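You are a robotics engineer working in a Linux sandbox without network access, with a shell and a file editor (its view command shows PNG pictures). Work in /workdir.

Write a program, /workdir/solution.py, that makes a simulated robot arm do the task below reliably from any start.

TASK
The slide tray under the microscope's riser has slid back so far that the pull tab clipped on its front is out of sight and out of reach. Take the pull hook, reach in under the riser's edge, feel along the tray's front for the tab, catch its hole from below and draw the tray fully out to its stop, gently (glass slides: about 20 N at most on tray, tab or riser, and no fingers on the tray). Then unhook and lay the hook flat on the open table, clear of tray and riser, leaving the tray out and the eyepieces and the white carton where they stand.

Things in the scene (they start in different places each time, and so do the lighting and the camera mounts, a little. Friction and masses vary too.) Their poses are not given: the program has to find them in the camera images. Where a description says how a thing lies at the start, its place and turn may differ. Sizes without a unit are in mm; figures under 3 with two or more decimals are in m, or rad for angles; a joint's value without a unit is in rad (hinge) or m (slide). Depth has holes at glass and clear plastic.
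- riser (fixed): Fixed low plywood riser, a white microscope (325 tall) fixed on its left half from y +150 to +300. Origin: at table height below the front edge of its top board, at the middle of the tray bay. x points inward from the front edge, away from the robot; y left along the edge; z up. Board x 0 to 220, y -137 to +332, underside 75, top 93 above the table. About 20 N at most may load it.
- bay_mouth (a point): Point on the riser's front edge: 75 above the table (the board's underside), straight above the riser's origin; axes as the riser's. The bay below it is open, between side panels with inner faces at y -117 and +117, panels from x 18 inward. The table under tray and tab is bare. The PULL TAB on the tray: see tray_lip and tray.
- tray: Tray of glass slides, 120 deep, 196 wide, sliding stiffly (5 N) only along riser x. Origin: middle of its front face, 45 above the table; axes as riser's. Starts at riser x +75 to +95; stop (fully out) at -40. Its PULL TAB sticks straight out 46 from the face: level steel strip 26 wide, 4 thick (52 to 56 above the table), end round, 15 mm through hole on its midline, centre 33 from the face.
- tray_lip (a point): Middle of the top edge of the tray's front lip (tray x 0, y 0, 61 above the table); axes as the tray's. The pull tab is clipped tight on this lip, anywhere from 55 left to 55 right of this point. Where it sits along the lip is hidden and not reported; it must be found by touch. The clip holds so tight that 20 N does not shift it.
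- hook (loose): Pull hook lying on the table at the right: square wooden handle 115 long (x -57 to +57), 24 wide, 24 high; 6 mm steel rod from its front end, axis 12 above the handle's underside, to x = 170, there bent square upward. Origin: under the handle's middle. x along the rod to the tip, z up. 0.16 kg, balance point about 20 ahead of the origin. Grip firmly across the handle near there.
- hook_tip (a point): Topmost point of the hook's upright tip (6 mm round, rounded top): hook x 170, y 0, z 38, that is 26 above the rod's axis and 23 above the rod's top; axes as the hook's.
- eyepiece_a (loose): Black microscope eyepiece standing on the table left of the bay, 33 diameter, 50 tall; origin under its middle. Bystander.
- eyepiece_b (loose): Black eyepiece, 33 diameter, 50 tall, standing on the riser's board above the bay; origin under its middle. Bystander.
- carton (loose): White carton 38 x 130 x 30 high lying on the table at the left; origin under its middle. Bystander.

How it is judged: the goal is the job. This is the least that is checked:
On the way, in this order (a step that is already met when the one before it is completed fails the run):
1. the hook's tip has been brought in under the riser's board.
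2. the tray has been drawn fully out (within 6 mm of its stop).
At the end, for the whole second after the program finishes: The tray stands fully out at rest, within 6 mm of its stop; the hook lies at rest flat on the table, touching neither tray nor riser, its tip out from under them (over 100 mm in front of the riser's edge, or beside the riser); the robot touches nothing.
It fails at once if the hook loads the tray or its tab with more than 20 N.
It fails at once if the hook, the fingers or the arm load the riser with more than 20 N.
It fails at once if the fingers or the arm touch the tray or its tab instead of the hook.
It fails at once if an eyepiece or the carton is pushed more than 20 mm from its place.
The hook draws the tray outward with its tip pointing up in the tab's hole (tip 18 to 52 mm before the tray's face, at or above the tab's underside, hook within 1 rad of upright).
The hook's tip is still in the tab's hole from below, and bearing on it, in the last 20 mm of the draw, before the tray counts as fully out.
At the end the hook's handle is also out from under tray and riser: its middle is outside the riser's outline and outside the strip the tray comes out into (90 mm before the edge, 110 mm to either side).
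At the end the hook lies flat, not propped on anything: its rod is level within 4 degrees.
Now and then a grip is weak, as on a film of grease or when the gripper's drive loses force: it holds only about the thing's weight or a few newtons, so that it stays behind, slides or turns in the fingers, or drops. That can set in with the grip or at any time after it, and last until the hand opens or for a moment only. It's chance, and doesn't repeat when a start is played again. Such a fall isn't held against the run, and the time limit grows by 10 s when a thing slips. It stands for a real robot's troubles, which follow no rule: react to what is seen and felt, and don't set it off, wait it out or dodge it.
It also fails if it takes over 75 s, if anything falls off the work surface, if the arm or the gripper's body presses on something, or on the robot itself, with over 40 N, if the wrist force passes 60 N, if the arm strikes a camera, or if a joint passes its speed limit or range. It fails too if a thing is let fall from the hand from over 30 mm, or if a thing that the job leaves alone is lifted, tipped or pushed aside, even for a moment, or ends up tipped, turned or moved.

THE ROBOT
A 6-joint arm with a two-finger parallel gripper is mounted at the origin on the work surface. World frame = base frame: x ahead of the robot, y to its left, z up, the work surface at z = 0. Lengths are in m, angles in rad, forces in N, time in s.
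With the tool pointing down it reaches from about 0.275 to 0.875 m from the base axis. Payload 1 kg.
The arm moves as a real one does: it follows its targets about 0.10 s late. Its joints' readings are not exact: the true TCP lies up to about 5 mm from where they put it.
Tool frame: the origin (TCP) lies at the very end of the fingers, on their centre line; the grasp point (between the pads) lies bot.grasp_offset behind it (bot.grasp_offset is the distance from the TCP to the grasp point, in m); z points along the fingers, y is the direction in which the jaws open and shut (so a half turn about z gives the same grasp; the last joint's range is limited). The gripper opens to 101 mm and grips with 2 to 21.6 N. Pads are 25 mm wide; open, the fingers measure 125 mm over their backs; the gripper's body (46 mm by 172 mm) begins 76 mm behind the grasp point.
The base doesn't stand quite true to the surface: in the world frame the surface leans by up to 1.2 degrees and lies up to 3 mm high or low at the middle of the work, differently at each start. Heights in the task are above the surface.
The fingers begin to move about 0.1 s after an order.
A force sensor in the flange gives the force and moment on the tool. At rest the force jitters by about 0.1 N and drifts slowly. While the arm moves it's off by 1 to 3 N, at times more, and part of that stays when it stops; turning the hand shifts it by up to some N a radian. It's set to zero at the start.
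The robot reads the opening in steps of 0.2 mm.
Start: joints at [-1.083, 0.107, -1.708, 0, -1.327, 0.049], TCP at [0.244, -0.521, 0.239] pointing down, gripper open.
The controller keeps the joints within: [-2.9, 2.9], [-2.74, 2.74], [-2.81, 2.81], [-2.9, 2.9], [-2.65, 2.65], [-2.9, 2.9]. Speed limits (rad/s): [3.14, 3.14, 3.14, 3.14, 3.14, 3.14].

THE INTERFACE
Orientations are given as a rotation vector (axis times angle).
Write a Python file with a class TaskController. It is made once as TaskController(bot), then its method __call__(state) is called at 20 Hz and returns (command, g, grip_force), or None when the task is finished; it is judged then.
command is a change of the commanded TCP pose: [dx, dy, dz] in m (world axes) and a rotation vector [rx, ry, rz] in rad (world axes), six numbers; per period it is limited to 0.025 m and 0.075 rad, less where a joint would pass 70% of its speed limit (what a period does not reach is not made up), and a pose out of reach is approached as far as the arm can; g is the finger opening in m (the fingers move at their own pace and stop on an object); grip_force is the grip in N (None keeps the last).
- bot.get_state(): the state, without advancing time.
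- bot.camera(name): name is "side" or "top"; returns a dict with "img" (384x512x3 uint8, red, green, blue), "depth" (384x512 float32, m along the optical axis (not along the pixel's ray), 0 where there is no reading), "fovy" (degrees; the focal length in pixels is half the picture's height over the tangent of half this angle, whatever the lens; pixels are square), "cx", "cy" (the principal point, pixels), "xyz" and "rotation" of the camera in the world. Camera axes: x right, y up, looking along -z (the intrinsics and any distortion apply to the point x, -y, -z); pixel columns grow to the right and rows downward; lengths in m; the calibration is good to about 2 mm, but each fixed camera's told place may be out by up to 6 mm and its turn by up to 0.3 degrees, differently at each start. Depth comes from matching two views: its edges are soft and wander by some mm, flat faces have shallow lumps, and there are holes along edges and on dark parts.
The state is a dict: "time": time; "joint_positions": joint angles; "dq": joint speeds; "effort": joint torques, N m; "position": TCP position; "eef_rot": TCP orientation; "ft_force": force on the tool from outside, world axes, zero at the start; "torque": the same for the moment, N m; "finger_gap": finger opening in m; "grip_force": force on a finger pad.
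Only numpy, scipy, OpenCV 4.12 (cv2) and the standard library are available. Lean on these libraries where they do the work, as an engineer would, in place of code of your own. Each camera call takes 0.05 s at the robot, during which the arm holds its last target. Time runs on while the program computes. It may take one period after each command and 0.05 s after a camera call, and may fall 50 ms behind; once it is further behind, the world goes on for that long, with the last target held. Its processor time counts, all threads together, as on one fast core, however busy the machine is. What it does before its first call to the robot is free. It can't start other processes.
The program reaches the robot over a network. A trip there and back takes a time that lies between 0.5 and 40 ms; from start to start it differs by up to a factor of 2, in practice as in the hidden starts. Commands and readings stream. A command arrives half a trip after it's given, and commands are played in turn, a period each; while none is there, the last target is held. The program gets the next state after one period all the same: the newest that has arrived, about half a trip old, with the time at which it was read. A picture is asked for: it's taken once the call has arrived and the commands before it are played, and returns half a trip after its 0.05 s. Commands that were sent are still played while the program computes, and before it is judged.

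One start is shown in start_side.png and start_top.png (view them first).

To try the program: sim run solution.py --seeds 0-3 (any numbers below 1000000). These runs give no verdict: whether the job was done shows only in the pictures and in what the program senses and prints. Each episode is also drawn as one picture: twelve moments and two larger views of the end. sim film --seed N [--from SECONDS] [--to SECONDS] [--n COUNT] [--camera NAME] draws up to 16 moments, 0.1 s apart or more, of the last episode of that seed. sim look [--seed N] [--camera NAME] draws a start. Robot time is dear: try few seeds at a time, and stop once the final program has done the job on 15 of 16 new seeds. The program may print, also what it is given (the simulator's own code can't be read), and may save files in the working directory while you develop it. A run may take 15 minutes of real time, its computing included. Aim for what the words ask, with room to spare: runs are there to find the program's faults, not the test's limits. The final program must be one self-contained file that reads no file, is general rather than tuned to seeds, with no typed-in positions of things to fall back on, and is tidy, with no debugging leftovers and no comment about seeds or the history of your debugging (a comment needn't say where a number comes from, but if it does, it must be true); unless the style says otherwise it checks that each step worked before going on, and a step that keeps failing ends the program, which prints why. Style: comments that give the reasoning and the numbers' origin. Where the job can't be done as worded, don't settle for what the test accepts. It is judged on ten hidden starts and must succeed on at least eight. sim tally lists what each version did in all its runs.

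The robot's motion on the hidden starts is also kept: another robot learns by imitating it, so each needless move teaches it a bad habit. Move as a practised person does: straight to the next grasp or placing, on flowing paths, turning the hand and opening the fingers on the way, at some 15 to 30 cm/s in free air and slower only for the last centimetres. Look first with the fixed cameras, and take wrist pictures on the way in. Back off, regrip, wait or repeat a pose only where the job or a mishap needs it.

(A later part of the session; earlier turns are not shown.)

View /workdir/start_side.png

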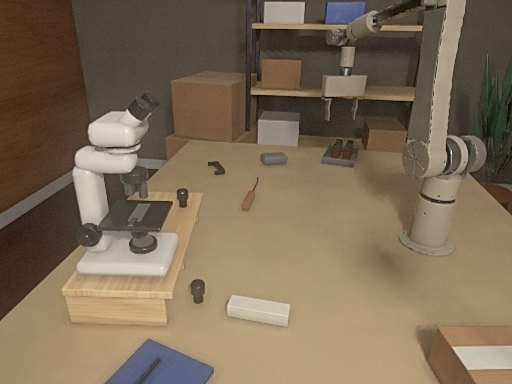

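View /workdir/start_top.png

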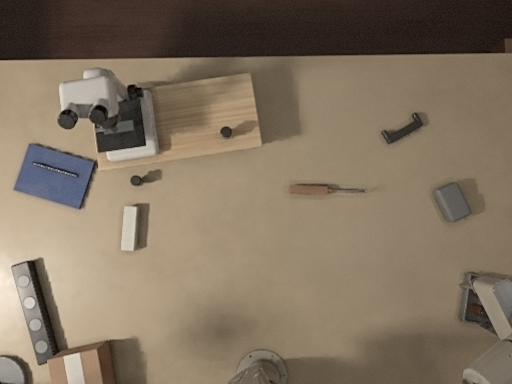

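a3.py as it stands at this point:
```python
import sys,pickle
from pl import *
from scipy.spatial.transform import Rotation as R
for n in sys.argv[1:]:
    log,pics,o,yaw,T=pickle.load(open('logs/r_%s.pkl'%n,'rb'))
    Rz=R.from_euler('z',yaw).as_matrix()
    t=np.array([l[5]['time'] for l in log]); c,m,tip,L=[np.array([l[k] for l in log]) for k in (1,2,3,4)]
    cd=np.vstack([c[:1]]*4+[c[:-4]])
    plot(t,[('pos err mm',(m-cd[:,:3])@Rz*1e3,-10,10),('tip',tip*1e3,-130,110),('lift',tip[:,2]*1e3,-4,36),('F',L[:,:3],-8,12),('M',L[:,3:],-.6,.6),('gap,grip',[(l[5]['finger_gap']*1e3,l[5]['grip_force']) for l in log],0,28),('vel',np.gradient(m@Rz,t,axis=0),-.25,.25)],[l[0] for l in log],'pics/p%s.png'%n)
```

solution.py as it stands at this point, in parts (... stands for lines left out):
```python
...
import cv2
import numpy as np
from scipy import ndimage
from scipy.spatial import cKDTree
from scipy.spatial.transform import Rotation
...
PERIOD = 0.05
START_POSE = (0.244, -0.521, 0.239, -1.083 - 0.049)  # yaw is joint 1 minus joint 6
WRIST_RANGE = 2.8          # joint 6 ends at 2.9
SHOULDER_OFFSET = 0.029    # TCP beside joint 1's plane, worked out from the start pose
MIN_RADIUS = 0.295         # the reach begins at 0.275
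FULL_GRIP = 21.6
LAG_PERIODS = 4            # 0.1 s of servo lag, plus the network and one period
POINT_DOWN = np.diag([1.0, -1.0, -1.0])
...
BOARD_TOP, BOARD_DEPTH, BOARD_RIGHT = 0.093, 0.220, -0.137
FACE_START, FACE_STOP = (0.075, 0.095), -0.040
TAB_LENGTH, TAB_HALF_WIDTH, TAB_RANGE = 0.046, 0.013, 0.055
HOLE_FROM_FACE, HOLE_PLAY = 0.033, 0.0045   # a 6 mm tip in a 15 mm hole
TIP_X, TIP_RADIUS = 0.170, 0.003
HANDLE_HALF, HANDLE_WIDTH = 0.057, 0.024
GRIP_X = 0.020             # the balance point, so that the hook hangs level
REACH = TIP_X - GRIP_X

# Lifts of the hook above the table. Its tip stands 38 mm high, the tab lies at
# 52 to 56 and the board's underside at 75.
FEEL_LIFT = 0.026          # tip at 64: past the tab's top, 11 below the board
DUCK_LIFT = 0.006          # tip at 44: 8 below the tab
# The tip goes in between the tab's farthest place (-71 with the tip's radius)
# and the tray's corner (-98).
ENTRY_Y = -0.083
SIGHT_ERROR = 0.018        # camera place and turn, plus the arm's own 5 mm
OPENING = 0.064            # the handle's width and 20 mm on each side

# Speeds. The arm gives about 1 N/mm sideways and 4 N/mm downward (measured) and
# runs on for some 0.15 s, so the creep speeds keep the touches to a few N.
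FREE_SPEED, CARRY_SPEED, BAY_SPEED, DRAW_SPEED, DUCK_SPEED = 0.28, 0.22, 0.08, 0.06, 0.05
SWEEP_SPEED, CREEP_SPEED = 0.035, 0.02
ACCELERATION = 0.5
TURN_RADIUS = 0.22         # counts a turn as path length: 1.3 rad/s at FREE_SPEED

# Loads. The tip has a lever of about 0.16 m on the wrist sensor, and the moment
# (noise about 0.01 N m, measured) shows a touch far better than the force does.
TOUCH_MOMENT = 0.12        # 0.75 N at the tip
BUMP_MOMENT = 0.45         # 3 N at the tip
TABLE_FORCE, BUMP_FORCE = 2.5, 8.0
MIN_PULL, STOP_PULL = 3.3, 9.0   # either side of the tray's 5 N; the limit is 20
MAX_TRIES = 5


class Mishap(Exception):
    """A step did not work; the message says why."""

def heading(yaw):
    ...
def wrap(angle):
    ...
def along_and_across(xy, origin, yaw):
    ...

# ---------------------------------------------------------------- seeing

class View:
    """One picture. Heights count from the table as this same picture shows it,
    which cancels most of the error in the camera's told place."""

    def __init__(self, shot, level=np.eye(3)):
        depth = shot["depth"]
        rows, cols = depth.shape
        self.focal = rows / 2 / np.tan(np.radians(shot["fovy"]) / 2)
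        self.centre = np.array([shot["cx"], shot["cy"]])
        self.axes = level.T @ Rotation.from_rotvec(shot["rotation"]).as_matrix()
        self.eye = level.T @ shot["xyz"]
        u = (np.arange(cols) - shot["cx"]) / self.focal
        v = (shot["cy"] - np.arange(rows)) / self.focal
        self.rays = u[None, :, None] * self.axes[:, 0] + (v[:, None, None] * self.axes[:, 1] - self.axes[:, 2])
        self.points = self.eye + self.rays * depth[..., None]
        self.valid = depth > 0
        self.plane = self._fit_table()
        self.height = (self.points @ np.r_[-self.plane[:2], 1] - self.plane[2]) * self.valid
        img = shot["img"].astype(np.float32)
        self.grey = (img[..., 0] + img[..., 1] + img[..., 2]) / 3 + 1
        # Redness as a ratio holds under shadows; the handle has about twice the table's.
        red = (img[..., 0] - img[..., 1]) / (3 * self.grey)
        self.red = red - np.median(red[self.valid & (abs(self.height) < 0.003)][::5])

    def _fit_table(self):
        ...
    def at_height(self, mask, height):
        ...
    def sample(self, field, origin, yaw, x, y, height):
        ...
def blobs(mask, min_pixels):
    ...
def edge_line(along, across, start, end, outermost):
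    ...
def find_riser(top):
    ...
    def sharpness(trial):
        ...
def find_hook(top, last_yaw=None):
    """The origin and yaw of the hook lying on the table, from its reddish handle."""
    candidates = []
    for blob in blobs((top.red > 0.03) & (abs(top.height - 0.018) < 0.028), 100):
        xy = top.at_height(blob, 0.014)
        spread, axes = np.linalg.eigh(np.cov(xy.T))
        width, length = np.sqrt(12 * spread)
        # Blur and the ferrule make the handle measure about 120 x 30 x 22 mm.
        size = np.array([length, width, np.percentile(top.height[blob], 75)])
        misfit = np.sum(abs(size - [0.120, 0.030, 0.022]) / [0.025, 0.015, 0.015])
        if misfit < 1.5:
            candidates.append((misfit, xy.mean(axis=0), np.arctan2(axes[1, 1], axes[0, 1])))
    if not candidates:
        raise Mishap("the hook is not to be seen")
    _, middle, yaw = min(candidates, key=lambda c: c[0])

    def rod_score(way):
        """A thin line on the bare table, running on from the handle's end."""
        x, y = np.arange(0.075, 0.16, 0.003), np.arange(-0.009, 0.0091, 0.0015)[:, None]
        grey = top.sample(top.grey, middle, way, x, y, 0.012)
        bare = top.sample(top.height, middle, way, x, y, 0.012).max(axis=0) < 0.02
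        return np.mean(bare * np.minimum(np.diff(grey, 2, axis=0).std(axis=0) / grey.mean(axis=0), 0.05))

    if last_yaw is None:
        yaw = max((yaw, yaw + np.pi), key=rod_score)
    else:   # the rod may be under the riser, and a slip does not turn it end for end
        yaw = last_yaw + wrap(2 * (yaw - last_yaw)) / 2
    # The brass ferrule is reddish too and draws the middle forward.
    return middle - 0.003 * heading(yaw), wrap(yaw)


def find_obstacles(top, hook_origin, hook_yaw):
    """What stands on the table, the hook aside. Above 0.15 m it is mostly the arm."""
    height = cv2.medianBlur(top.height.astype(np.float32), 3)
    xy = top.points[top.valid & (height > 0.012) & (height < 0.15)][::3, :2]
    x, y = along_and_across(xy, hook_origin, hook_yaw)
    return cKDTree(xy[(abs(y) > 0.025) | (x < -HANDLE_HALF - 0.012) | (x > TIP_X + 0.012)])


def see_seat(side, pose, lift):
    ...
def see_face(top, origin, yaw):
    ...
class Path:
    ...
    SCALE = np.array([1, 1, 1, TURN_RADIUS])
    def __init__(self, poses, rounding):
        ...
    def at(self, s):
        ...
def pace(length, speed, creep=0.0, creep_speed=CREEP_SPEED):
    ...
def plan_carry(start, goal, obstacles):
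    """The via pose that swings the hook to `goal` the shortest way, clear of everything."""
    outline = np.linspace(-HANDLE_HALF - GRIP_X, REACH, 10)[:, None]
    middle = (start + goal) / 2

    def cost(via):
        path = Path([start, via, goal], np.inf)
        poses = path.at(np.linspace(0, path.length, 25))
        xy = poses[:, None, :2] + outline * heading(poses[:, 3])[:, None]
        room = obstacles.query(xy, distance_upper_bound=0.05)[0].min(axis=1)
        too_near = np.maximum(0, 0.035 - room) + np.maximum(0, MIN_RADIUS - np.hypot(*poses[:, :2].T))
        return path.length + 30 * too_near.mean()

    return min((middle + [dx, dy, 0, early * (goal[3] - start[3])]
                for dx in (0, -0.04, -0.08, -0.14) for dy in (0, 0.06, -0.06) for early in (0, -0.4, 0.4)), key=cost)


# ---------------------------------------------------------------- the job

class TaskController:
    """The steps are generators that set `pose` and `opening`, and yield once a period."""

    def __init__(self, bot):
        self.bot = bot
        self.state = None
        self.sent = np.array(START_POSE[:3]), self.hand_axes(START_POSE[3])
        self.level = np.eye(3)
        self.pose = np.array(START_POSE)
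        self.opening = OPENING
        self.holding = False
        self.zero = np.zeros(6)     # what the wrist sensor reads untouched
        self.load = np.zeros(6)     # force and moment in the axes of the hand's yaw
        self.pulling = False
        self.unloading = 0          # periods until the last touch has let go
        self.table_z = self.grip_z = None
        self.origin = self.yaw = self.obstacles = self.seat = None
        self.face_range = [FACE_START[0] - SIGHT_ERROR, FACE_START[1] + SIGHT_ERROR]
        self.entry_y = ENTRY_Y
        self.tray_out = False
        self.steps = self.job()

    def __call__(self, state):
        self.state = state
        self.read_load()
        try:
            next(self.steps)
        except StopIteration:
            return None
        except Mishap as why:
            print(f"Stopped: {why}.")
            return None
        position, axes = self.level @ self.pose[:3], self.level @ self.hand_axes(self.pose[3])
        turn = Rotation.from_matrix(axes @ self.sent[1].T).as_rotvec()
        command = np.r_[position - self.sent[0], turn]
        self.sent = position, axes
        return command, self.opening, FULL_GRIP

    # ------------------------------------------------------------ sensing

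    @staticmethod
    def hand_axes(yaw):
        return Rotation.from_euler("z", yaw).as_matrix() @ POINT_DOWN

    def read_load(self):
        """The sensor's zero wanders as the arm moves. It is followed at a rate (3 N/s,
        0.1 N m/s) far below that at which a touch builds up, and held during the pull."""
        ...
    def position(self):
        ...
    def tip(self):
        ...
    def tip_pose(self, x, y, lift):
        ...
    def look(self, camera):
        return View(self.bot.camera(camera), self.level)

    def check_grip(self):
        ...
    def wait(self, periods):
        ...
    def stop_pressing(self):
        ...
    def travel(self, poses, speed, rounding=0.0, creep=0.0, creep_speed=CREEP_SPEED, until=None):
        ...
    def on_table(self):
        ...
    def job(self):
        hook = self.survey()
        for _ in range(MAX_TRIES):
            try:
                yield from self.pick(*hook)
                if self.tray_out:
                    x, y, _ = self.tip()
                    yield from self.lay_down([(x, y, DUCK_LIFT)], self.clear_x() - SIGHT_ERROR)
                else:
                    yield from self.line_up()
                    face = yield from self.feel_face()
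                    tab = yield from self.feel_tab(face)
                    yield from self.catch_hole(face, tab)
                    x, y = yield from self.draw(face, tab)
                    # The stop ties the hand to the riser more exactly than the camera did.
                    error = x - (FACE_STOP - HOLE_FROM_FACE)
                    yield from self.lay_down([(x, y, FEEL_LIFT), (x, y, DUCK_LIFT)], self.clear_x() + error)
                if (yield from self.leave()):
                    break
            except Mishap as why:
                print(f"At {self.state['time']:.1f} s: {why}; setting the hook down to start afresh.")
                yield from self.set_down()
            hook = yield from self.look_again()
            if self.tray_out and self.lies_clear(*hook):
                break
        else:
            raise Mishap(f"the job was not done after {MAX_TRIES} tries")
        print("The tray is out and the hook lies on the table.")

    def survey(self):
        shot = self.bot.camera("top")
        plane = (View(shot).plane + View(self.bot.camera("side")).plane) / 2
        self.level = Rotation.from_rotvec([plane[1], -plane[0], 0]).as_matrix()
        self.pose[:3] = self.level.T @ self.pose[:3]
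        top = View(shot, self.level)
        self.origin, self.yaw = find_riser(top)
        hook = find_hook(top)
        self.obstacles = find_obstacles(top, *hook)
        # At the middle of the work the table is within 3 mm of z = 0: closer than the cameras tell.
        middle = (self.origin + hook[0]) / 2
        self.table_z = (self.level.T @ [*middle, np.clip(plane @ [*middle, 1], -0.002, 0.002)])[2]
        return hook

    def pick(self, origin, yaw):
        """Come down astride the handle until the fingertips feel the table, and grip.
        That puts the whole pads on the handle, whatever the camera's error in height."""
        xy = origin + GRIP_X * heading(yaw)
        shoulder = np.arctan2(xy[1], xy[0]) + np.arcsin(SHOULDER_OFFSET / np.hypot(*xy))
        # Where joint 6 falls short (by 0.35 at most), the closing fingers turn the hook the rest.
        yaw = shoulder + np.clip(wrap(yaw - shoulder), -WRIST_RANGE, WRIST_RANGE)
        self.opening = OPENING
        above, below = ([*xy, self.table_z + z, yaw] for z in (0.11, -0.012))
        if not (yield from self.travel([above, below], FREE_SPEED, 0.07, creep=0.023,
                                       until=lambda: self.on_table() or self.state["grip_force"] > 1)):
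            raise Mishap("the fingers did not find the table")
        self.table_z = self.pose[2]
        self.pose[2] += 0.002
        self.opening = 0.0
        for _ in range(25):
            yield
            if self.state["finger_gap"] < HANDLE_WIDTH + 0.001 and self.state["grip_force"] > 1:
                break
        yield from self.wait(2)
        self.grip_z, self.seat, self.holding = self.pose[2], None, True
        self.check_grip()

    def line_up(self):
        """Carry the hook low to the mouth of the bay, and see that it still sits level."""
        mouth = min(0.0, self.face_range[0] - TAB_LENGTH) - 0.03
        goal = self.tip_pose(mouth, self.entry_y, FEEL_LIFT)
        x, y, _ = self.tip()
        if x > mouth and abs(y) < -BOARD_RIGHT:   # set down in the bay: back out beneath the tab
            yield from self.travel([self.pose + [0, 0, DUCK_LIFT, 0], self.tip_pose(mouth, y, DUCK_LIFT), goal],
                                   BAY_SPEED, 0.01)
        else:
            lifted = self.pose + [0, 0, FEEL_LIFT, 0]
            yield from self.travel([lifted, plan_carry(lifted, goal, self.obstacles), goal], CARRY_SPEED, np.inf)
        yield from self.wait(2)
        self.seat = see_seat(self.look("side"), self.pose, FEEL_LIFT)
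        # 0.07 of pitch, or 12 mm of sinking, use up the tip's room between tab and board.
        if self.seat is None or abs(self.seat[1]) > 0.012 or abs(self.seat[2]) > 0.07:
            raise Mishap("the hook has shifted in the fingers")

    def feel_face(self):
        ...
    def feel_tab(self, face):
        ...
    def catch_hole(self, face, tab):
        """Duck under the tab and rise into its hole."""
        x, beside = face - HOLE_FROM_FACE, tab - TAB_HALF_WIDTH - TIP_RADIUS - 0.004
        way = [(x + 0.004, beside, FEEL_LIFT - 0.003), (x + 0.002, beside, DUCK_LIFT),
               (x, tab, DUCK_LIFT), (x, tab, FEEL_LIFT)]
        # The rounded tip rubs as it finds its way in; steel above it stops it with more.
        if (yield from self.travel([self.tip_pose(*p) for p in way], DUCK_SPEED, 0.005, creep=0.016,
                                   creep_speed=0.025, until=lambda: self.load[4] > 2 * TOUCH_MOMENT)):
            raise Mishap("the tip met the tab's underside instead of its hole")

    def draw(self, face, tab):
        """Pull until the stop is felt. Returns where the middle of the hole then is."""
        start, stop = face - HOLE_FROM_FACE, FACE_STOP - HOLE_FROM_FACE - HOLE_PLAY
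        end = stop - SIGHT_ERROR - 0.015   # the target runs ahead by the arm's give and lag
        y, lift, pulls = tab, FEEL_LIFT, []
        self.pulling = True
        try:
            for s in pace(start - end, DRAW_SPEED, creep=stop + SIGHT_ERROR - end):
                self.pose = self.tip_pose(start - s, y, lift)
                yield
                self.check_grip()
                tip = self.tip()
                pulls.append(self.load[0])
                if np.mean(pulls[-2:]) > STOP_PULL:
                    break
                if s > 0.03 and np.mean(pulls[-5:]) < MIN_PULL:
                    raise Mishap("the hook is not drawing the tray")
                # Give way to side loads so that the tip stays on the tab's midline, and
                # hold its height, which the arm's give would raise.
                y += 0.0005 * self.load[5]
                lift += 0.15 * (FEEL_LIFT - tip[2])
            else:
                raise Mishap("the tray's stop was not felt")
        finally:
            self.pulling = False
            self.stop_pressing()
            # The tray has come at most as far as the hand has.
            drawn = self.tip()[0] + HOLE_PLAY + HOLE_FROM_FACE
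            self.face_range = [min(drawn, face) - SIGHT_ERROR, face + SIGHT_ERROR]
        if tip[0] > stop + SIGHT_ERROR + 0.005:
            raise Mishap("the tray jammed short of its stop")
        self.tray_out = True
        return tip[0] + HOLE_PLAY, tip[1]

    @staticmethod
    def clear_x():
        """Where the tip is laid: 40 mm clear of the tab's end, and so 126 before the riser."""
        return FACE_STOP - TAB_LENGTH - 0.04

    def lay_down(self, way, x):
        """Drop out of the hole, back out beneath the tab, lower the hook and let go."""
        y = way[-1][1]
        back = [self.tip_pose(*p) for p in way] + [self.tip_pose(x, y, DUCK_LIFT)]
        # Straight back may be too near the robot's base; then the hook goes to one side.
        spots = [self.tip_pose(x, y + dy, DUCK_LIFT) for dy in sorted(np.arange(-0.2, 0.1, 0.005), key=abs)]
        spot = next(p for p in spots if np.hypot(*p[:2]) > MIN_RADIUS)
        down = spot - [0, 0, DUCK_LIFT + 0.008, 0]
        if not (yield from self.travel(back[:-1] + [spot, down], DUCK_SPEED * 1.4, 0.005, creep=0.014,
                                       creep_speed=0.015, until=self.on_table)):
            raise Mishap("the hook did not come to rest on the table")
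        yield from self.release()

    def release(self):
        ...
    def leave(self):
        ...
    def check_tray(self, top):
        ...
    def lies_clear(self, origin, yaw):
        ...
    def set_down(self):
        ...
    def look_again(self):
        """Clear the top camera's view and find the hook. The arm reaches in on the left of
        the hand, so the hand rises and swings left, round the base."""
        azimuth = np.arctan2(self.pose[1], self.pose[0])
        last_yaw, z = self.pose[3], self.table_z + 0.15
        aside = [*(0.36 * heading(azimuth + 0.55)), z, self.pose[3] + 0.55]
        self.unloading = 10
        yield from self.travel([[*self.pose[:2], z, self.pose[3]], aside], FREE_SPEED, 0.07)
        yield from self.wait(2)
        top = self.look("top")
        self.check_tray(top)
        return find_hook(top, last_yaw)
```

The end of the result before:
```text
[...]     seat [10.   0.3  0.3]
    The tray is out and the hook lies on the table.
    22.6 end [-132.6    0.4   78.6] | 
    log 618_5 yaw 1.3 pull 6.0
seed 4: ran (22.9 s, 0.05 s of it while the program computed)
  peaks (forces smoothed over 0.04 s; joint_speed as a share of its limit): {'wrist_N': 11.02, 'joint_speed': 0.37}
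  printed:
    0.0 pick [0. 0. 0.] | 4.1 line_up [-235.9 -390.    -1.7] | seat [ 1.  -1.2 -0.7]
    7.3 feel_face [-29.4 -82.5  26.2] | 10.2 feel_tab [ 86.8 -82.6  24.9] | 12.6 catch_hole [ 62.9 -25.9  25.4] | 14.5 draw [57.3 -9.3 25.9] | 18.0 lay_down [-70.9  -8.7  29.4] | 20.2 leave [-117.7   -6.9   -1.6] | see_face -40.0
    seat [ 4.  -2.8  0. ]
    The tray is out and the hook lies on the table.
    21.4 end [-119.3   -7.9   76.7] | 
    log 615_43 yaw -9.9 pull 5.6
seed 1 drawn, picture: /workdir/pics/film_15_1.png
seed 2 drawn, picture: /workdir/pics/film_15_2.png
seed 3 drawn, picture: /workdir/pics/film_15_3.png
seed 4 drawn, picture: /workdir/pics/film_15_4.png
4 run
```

```bash
cd /workdir; python3 a3.py 630_117 598_-76
```

View /workdir/pics/film_15_1.png

View /workdir/pics/p630_117.png

View /workdir/pics/p598_-76.png

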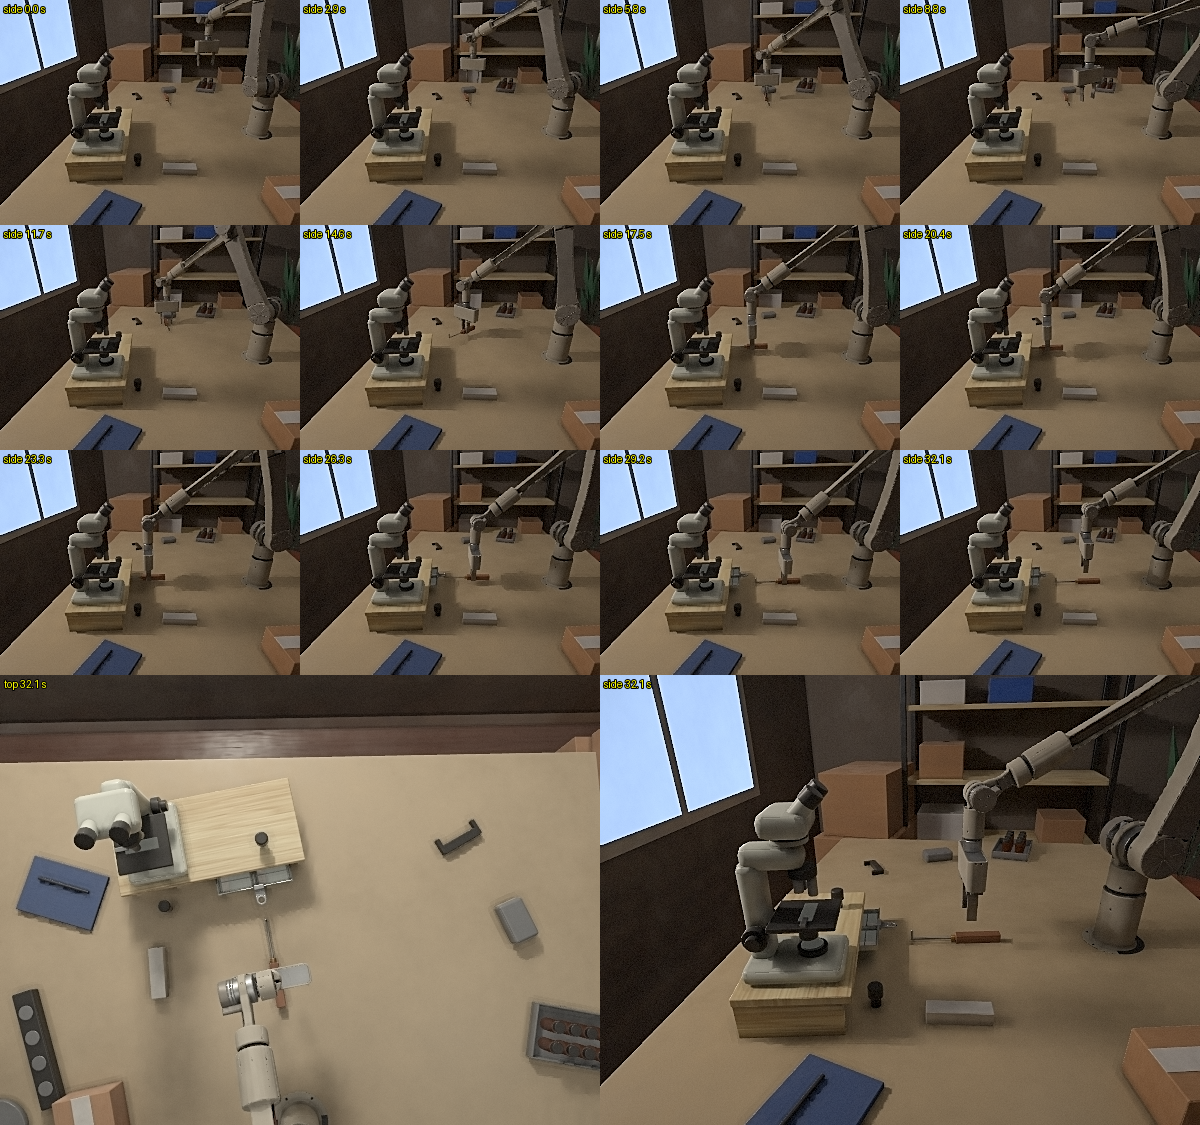

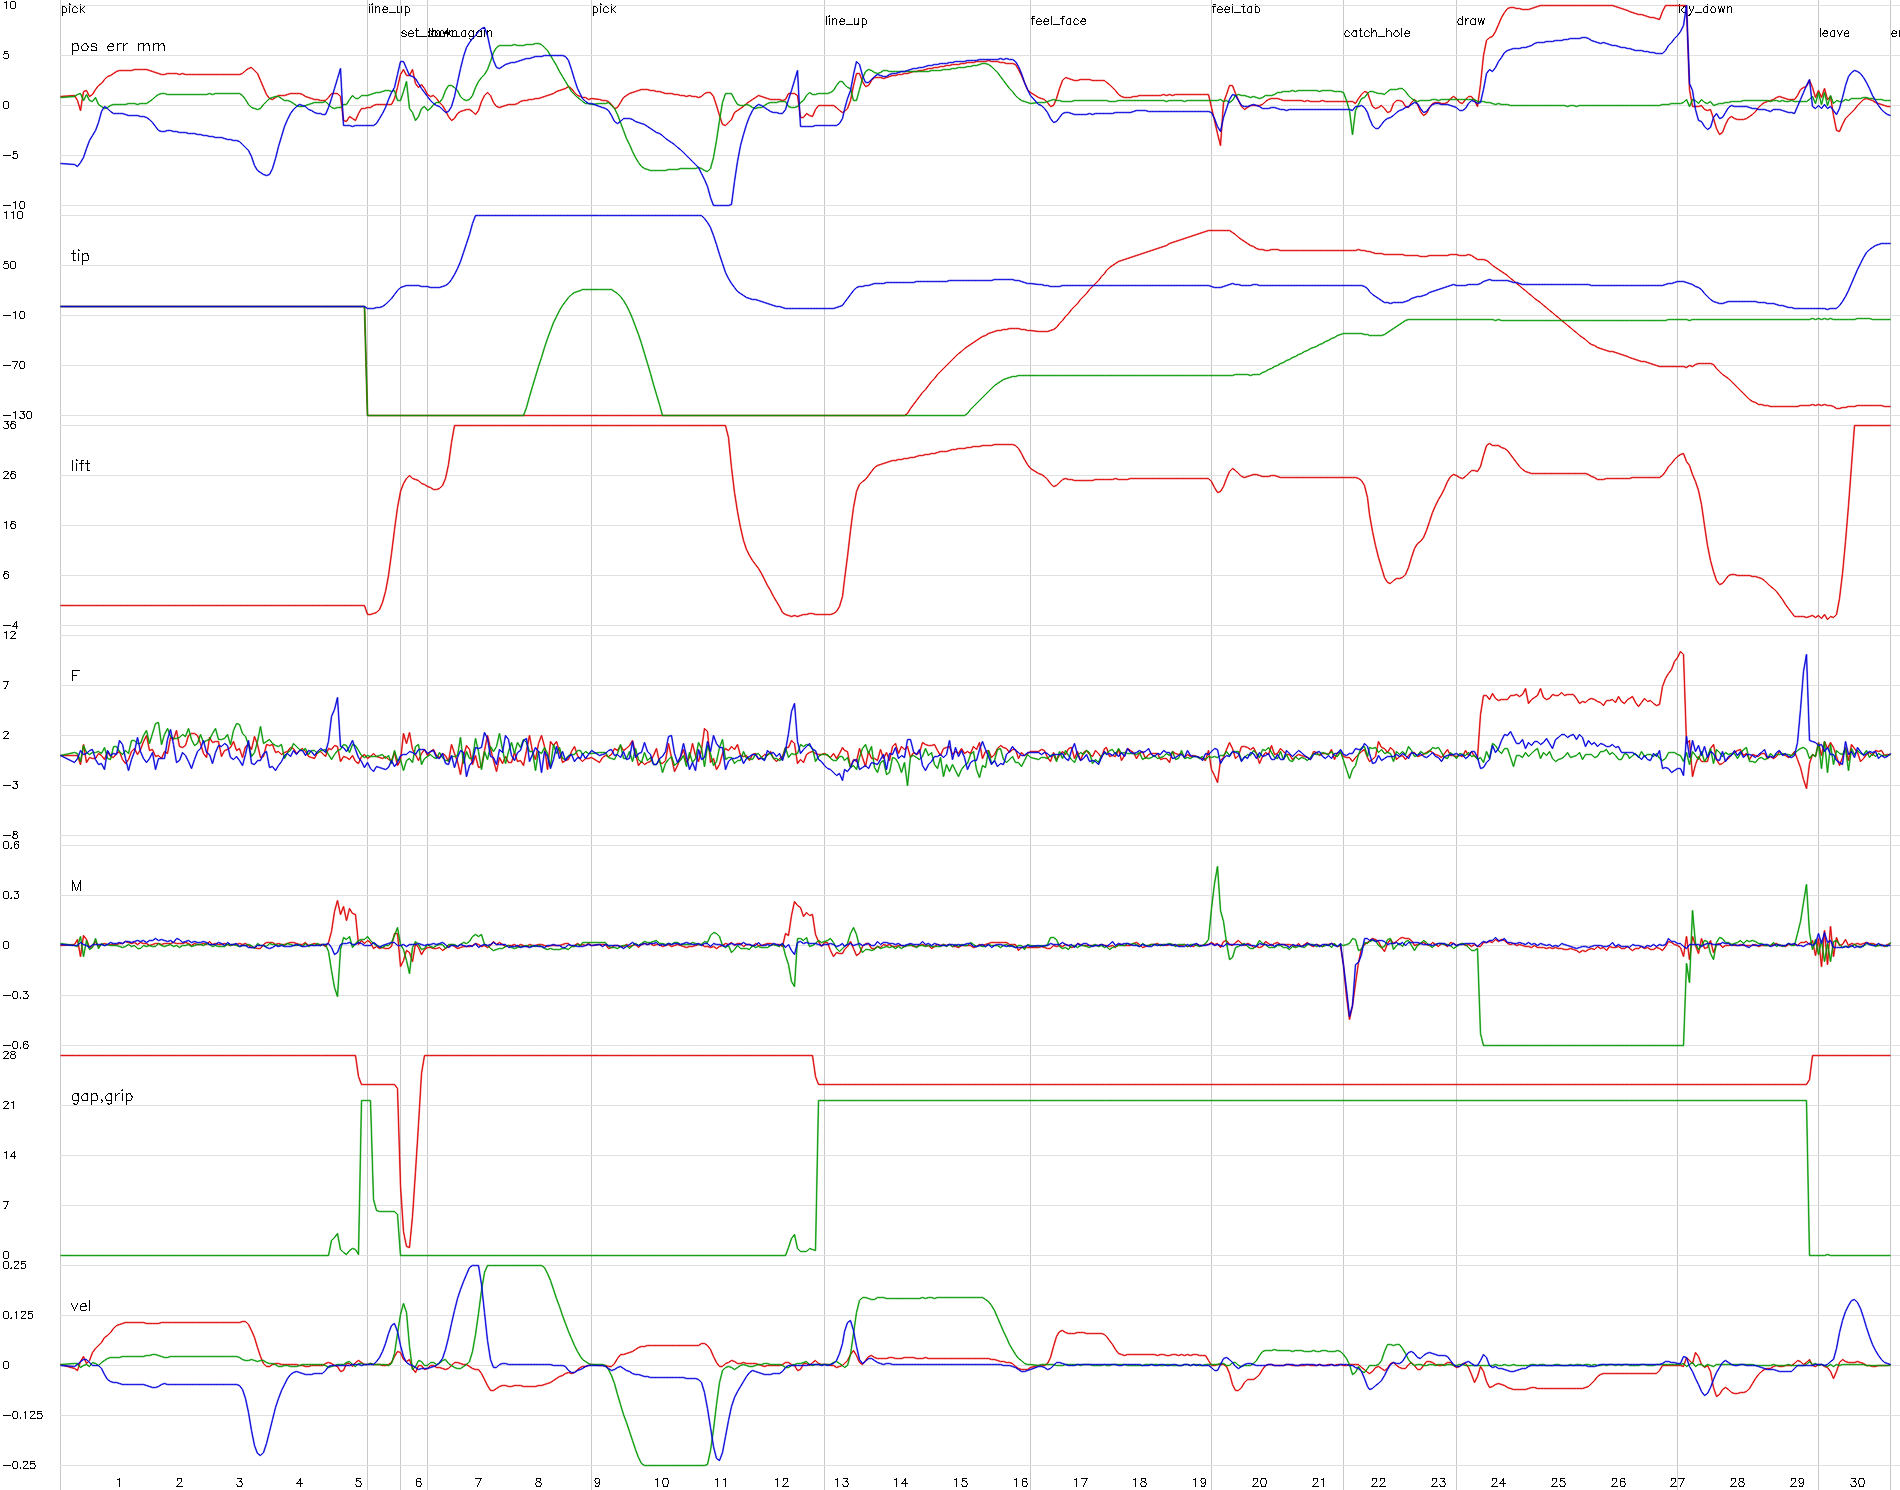

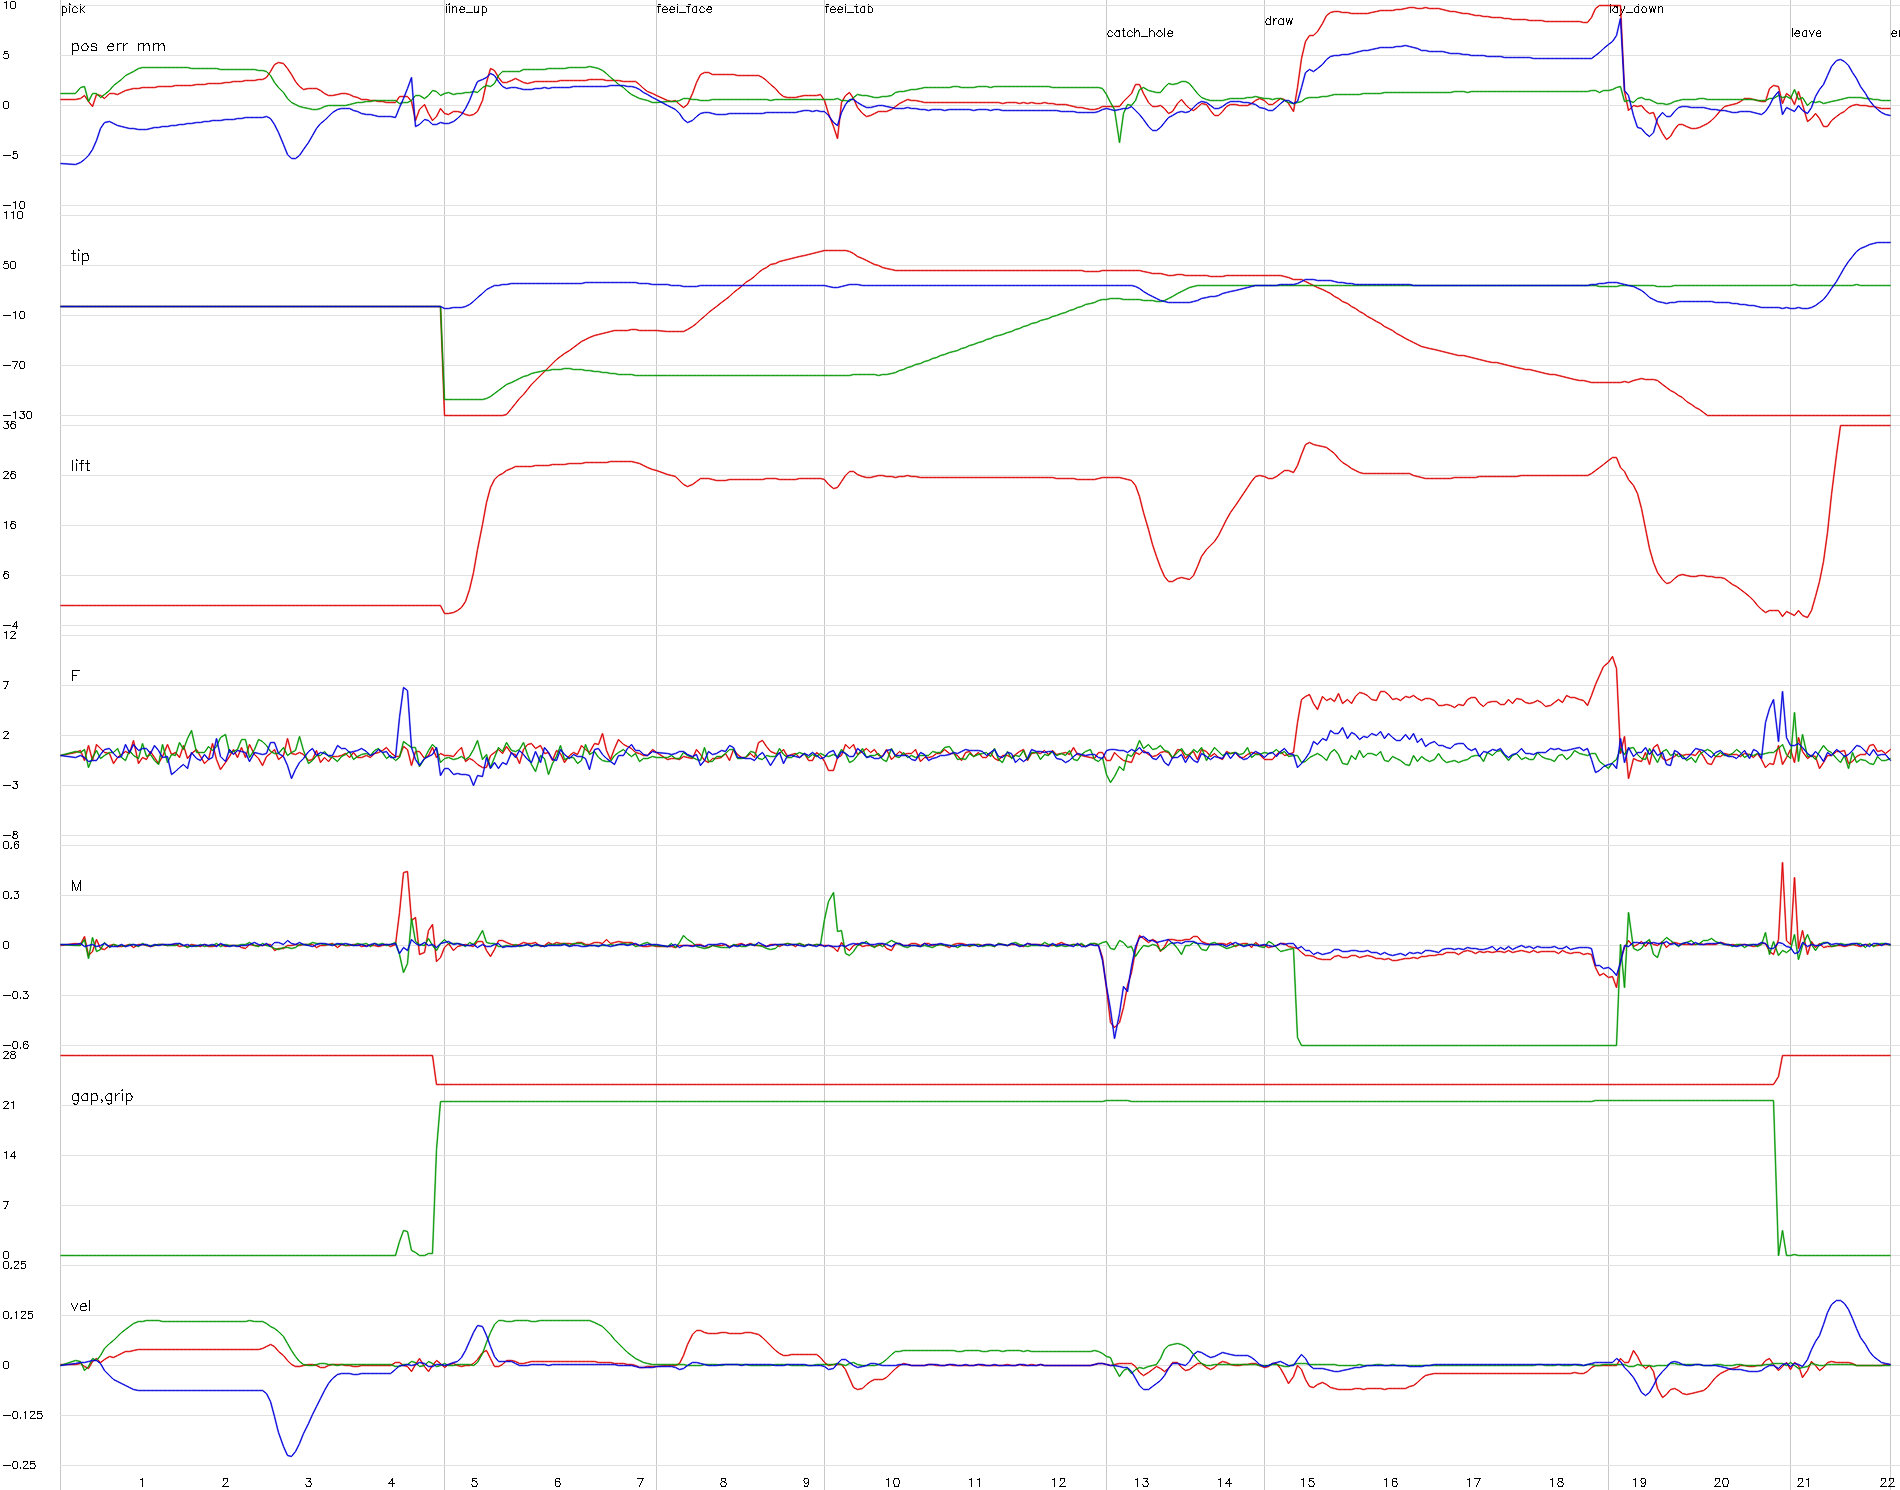

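```bash
cd /workdir; cat > a4.py <<'E'
import pickle,glob,sys
from solution import *
for f in sorted(glob.glob('logs/r_*.pkl')):
    log,pics,o,yaw,T=pickle.load(open(f,'rb'))
    top,side=View(pics[0][1],T),View(pics[1][1],T)
    o0,_=find_riser(top)
    h,hy=find_hook(top); mid=h+.003*heading(hy)
    m=(side.red>.03)&(side.rays[...,2]<-.1)
    out=None
    for b in blobs(m,30):
        xy=side.at_height(b,.012)
        if np.linalg.norm(xy.mean(0)-mid)<.04: out=(xy.mean(0)-mid,b.sum())
    # tab as the top camera sees it at the end
    te=View([p for p in pics if p[0]=='top'][-1][1],T)
    y=np.arange(-.09,.09,.001); x=np.arange(-.075,-.058,.002)[:,None]
    H=te.sample(np.where(te.valid,te.height,.05),o0,yaw,x,y,.055).mean(0); ty=y[H>.03].mean()
    d=[l[3] for l in log if l[0]=='draw']
    ty_touch=np.median([t[1] for t in d])+(o-o0)@heading(yaw+np.pi/2)
    # finger gap in side picture -> where the handle was gripped
    p=[p for p in pics if p[0]=='side'][-2]; sv=View(p[1],T); xs=np.arange(-.12,.07,.0005)
    r=sv.sample(sv.red,p[2][:2],p[2][3],xs,.012,np.array([[.036],[.04],[.044]])).mean(0); on=r>.5*np.percentile(r,85)
    rear=xs[on][0]; fm=xs[(~on)&(abs(xs)<.03)]; g=np.mean(fm)-rear-.057
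    print(f,'side-top',(out[0]*1e3).round(1),out[1],'| y err(touch-cam) %.1f'%((ty_touch-ty)*1e3),'stop x err %.1f'%(d[-1][0]*1e3+77.5+(o-o0)@heading(yaw)*1e3),'grip x %.1f'%(g*1e3),'hook yaw %.0f'%np.degrees(hy))
E
python3 a4.py; sim film --seed 2 --from 17.5 --to 21 --n 8 --camera side
```

```text
logs/r_598_-76.pkl side-top [ 5.1 11.7] 168 | y err(touch-cam) 5.5 stop x err -13.3 grip x 23.3 hook yaw 70
logs/r_615_43.pkl side-top [7.8 5.7] 275 | y err(touch-cam) -2.3 stop x err 6.7 grip x 29.8 hook yaw -131
logs/r_618_5.pkl side-top [1.  8.2] 157 | y err(touch-cam) 9.3 stop x err -6.7 grip x 16.5 hook yaw 69
logs/r_630_117.pkl side-top [  2.6 -15. ] 121 | y err(touch-cam) -10.3 stop x err 5.4 grip x 25.3 hook yaw 107
picture: /workdir/pics/part_0_2.png
```

```bash
cd /workdir; python3 - <<'E'
s=open('solution.py').read()
def rep(a,b):
    global s
    assert s.count(a)==1,a
    s=s.replace(a,b)
rep('''    def __init__(self, shot, level=np.eye(3)):''','''    def __init__(self, shot, level=np.eye(3), shift=(0.0, 0.0)):''')
rep('''level.T @ shot["xyz"]''','''level.T @ shot["xyz"] + [*shift, 0]''')
rep('''def find_obstacles(''','''def camera_disagreement(side, hook_origin, hook_yaw):
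    """How far the side camera places the handle from where the top camera does."""
    middle = hook_origin + FERRULE_BIAS * heading(hook_yaw)
    for blob in blobs((side.red > 0.03) & (abs(side.height) < 0.045) & (side.rays[..., 2] < -0.1), 50):
        offset = side.at_height(blob, HANDLE_WIDTH / 2).mean(axis=0) - middle
        if np.linalg.norm(offset) < 0.03:
            return offset
    return np.zeros(2)   # hidden from the side: the top camera has to do alone


def find_obstacles(''')
rep('''    # The brass ferrule is reddish too and draws the middle forward.
    return middle - 0.003 * heading(yaw), wrap(yaw)''','''    return middle - FERRULE_BIAS * heading(yaw), wrap(yaw)''')
rep('''REACH = TIP_X - GRIP_X
''','''REACH = TIP_X - GRIP_X
FERRULE_BIAS = 0.004       # the brass ferrule is reddish too, and draws the handle's image forward
''')
rep('''DUCK_LIFT = 0.006 ''','''DRAW_LIFT = 0.023          # tip at 61; under the pull the arm's give adds 6 (measured)
DUCK_LIFT = 0.006 ''')
rep('''        self.pose = np.array(START_POSE)
''','''        self.shift = {"top": np.zeros(2), "side": np.zeros(2)}
        self.pose = np.array(START_POSE)
''')
rep('''View(self.bot.camera(camera), self.level)''','''View(self.bot.camera(camera), self.level, self.shift[camera])''')
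a=s.index('        shot = self.bot.camera("top")'); b=s.index('        self.origin, self.yaw = find_riser')
s=s[:a]+'''        """Find the table, the riser and the hook. The cameras' errors are independent, so
        what they say of the table's lean and of the handle's place is averaged."""
        top_shot, side_shot = self.bot.camera("top"), self.bot.camera("side")
        plane = (View(top_shot).plane + View(side_shot).plane) / 2
        self.level = Rotation.from_rotvec([plane[1], -plane[0], 0]).as_matrix()
        self.pose[:3] = self.level.T @ self.pose[:3]
        apart = camera_disagreement(View(side_shot, self.level), *find_hook(View(top_shot, self.level)))
        self.shift = {"top": apart / 2, "side": -apart / 2}
        top = View(top_shot, self.level, self.shift["top"])
'''+s[b:]
rep('''        self.pose[2] += 0.002
''','''        self.pose[2] += 0.004   # so that the fingertips do not scrape as they close
''')
rep('''self.grip_z, self.seat, self.holding = self.pose[2], None, True''','''self.grip_z, self.seat, self.holding = self.position()[2], None, True''')
rep('''mouth = min(0.0, self.face_range[0] - TAB_LENGTH) - 0.03''','''mouth = min(-0.03, self.face_range[0] - TAB_LENGTH - 0.005)''')
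rep('''(x, tab, DUCK_LIFT), (x, tab, FEEL_LIFT)]''','''(x, tab, DUCK_LIFT), (x, tab, DRAW_LIFT)]''')
rep('''0.005, creep=0.016,''','''0.005, creep=0.013,''')
rep('''[(x, y, FEEL_LIFT), (x, y, DUCK_LIFT)]''','''[(x, y, DRAW_LIFT), (x, y, DUCK_LIFT)]''')
rep('''self.clear_x() - SIGHT_ERROR)''','''LAY_X)''')
rep('''self.clear_x() + error)''','''LAY_X + error)''')
a=s.index('    @staticmethod\n    def clear_x'); b=s.index('    def lay_down')
s=s[:a]+s[b:]
rep('''SIGHT_ERROR = ''','''LAY_X = FACE_STOP - TAB_LENGTH - 0.04   # the laid tip: 40 clear of the tab, 126 of the riser
SIGHT_ERROR = ''')
a=s.index('        y, lift, pulls = '); b=s.index('    def lay_down')
s=s[:a]+'''        y, pulls, places = tab, [], [start] * 2
        self.pulling = True
        try:
            for s in pace(start - end, DRAW_SPEED, creep=stop + SIGHT_ERROR - end):
                self.pose = self.tip_pose(start - s, y, DRAW_LIFT)
                yield
                self.check_grip()
                tip = self.tip()
                # The force wanders and the moment also feels friction in the hole: take their mean.
                pulls.append((self.load[0] - self.load[4] / TIP_LEVER) / 2)
                places.append(tip[0])
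                stalled = places[-3] - places[-1] < CREEP_SPEED * PERIOD
                if pulls[-1] > (STOP_PULL if stalled else MAX_PULL):
                    break
                if s > 0.03 and np.mean(pulls[-5:]) < MIN_PULL:
                    raise Mishap("the hook is not drawing the tray")
                y += 0.0005 * self.load[5]   # give way to side loads, 1.5 mm/s per N
            else:
                raise Mishap("the tray's stop was not felt")
        finally:
            self.pulling = False
            self.stop_pressing()
            # What another try may assume: the tray has come at most as far as the hand has,
            # and if it came at all the tab is here.
            drawn = self.tip()[0] + HOLE_PLAY + HOLE_FROM_FACE
            self.face_range = [min(drawn, face) - SIGHT_ERROR, face + SIGHT_ERROR]
            if max(pulls, default=0) > MIN_PULL:
                self.entry_y = max(ENTRY_Y, tab - 0.04)
        if tip[0] > stop + SIGHT_ERROR + 0.005:
            raise Mishap("the tray jammed short of its stop")
        self.tray_out = True
        return tip[0] + HOLE_PLAY, tip[1]

'''+s[b:]
rep('''# Loads. The tip has a lever of about 0.16 m on the wrist sensor, and the moment
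# (noise about 0.01 N m, measured) shows a touch far better than the force does.
''','''# Loads. Through the tip's lever on the wrist sensor the moment (noise about
# 0.01 N m, measured) shows a touch far better than the force does.
TIP_LEVER = 0.16
''')
rep('''MIN_PULL, STOP_PULL = 3.3, 9.0   # either side of the tray's 5 N; the limit is 20''','''MIN_PULL, STOP_PULL, MAX_PULL = 3.3, 8.5, 11.0   # the tray slides at 5 N and bears 20''')
rep('''        y = way[-1][1]
        back = [self.tip_pose(*p) for p in way] + [self.tip_pose(x, y, DUCK_LIFT)]
''','''        y = way[-1][1]
''')
rep('''        if not (yield from self.travel(back[:-1] + [spot, down], DUCK_SPEED * 1.4, 0.005, creep=0.014,
                                       creep_speed=0.015, until=self.on_table)):''','''        poses = [self.tip_pose(*p) for p in way] + [spot, down]
        if not (yield from self.travel(poses, BAY_SPEED, 0.005, creep=0.014, creep_speed=0.015, until=self.on_table)):''')
a=s.index('        azimuth = np.arctan2(self.pose[1]')
s=s[:a]+'''        last_yaw = self.pose[3]
        way = [np.array([*self.pose[:2], self.table_z + 0.15, last_yaw])]
        for swings_left in (1, 0):
            azimuth = np.arctan2(self.pose[1], self.pose[0]) + 0.55
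            way.append(np.array([*(0.36 * heading(azimuth)), self.table_z + 0.15, self.pose[3] + 0.55]))
            yield from self.travel(way, FREE_SPEED, 0.07)
            yield from self.wait(2)
            top = self.look("top")
            try:
                hook = find_hook(top, last_yaw)
            except Mishap:
                if not swings_left:
                    raise
                way = []
            else:
                self.check_tray(top)
                return hook
'''
rep("0.28, 0.22, 0.08","0.28, 0.25, 0.08")
open('solution.py','w').write(s)
E
cat > mk.sh <<'E'
# mk.sh name step delay_ticks mode
cat dev.py > $1.py; cat >> $1.py <<F
    n=0; weak=None
    def inject(s,r):
        if s.weak is None and s.last=='$2':
            s.n+=1
            if s.n>$3: s.weak=True; s.t0=s.state['time']; print('INJECT',end=' ')
        if s.weak and r[1]>0.03: s.weak=False
        if s.weak:
            if '$4'=='drop': return r[0],(0.03 if s.state['time']-s.t0<.3 else 0.),r[2]
            return r[0],r[1],2.0
        return r
F
E
sh mk.sh i1 draw 35 weak; sh mk.sh i2 feel_tab 15 weak; sh mk.sh i3 lay_down 6 drop; sh mk.sh i4 line_up 28 drop
sim run i1.py --seeds 5-5; sim run i2.py --seeds 6-6; sim run i3.py --seeds 8-8; sim run i4.py --seeds 9-9
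```

```text
seed 5: ran (42.43 s, 0.08 s of it while the program computed)
  peaks (forces smoothed over 0.04 s; joint_speed as a share of its limit): {'wrist_N': 10.22, 'joint_speed': 0.22}
  printed:
    0.0 pick [0. 0. 0.] | 3.8 line_up [-1.019e+02 -4.419e+02 -4.000e-01] | seat [ 5.5  1.4 -0.2]
    6.0 feel_face [-29.9 -82.9  25.5] | 8.9 feel_tab [ 86.6 -82.5  24.9] | 11.3 catch_hole [ 62.8 -24.   25.4] | 13.1 draw [57.1 -7.1 22.8] | INJECT At 17.6 s: the hook is no longer square between the fingers; setting the hook down to start afresh.
    17.6 set_down [-106.8   -8.1   21.5] | 18.6 look_again [-106.7   -7.4   21.9] | see_face -1.0
    20.8 pick [-225.8  239.4  147.2] | 24.2 line_up [-18.4 -11.9  -0.3] | seat [ 1.  -0.6 -0.3]
    26.7 feel_face [-138.1  -47.5   25.4] | 31.9 feel_tab [ 10.7 -47.6  24.7] | 33.4 catch_hole [-13.2 -22.7  25.3] | 35.1 draw [-18.8  -5.8  22.7] | 37.7 lay_down [-78.7  -5.6  32.4] | 39.7 leave [-126.1   -4.5   -0.6] | see_face -39.0
    seat [ 1.  -0.4  0.4]
    The tray is out and the hook lies on the table.
    40.9 end [-126.6   -4.6   79. ] | 
    log 608_47 yaw -4.9 pull 4.2
seed 5 drawn, picture: /workdir/pics/film_16_5.png
1 run
seed 6: ran (37.78 s)
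  peaks (forces smoothed over 0.04 s; joint_speed as a share of its limit): {'wrist_N': 10.22, 'joint_speed': 0.18}
  printed:
    0.0 pick [0. 0. 0.] | 3.8 line_up [ -76.9 -364.7   -0.4] | seat [ 5.5 -1.9  1.2]
    5.9 feel_face [-30.1 -82.8  25.5] | 8.1 feel_tab [ 71.3 -82.5  25.3] | INJECT At 11.9 s: the hook is no longer square between the fingers; setting the hook down to start afresh.
    11.9 set_down [47.6 24.4 25.5] | 13.3 look_again [47.9 29.2 -0.4] | see_face 0.0
    15.8 pick [-207.1  269.6  148.4] | 19.4 line_up [55.4 21.6 -0.3] | seat [ 2.5 -1.5  1.2]
    22.3 feel_face [-29.8 -82.4  25.4] | 24.6 feel_tab [ 75.4 -82.5  24.8] | 27.9 catch_hole [51.6  6.1 25.4] | 29.7 draw [46.  22.7 22.8] | 33.1 lay_down [-73.9  22.3  33.4] | 35.1 leave [-120.9   23.4    0. ] | see_face -38.0
    seat [ 4.  -0.8  0.2]
    The tray is out and the hook lies on the table.
    36.3 end [-120.7   23.6   80.1] | 
    log 619_5 yaw -2.5 pull 5.5
seed 6 drawn, picture: /workdir/pics/film_17_6.png
1 run
seed 8: ran (29.53 s)
  peaks (forces smoothed over 0.04 s; joint_speed as a share of its limit): {'wrist_N': 11.51, 'joint_speed': 0.23}
  printed:
    0.0 pick [0. 0. 0.] | 3.7 line_up [-1.749e+02 -4.565e+02 -3.000e-01] | seat [ 1.   1.6 -0.6]
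    6.1 feel_face [-29.4 -83.   26.1] | 8.6 feel_tab [ 78.9 -82.6  25.3] | 11.1 catch_hole [ 55.2 -22.4  25.6] | 12.8 draw [49.3 -5.9 22.7] | 16.4 lay_down [-75.8  -6.6  33.1] | INJECT At 16.9 s: the hook is no longer square between the fingers; setting the hook down to start afresh.
    16.9 set_down [-71.7  -6.3  11.6] | 17.5 look_again [-74.7  -5.9   3.1] | see_face -39.0
    19.8 pick [-131.1  265.7  147.1] | 23.0 lay_down [-74.7 -15.1  -0.3] | 24.8 leave [-125.3  -14.7   -1.2] | see_face -39.0
    seat [4.  3.3 0.9]
    26.0 look_again [-125.3  -14.2   78.7] | see_face -40.0
    The tray is out and the hook lies on the table.
    28.1 end [-124.6  250.7  146.8] | 
    log 586_28 yaw 6.3 pull 5.5
seed 8 drawn, picture: /workdir/pics/film_18_8.png
1 run
seed 9: ran (32.07 s, 0.05 s of it while the program computed)
  peaks (forces smoothed over 0.04 s; joint_speed as a share of its limit): {'wrist_N': 10.53, 'joint_speed': 0.38}
  printed:
    0.0 pick [0. 0. 0.] | 5.0 line_up [-1.283e+02 -2.036e+02  2.000e-01] | INJECT At 6.6 s: the hook is no longer square between the fingers; setting the hook down to start afresh.
    6.6 set_down [ -33.2 -105.8   31.9] | 7.5 look_again [-30.2 -98.9  21.6] | see_face 0.0
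    9.9 pick [-219.9  215.6  148.4] | 13.5 line_up [  -7.2 -137.3   -0.2] | seat [ 2.5 -0.4  1.1]
    15.3 feel_face [-29.4 -83.   26.4] | 17.6 feel_tab [ 71.7 -82.5  24.7] | 21.7 catch_hole [47.9 35.6 25.6] | 23.5 draw [42.2 52.1 22.8] | 27.4 lay_down [-84.3  50.   34. ] | 29.4 leave [-131.1   50.9   -0.9] | see_face -40.0
    seat [ 1.  -1.1  0.4]
    The tray is out and the hook lies on the table.
    30.6 end [-131.2   51.    79. ] | 
    log 662_50 yaw 6.3 pull 5.6
seed 9 drawn, picture: /workdir/pics/film_19_9.png
1 run
```

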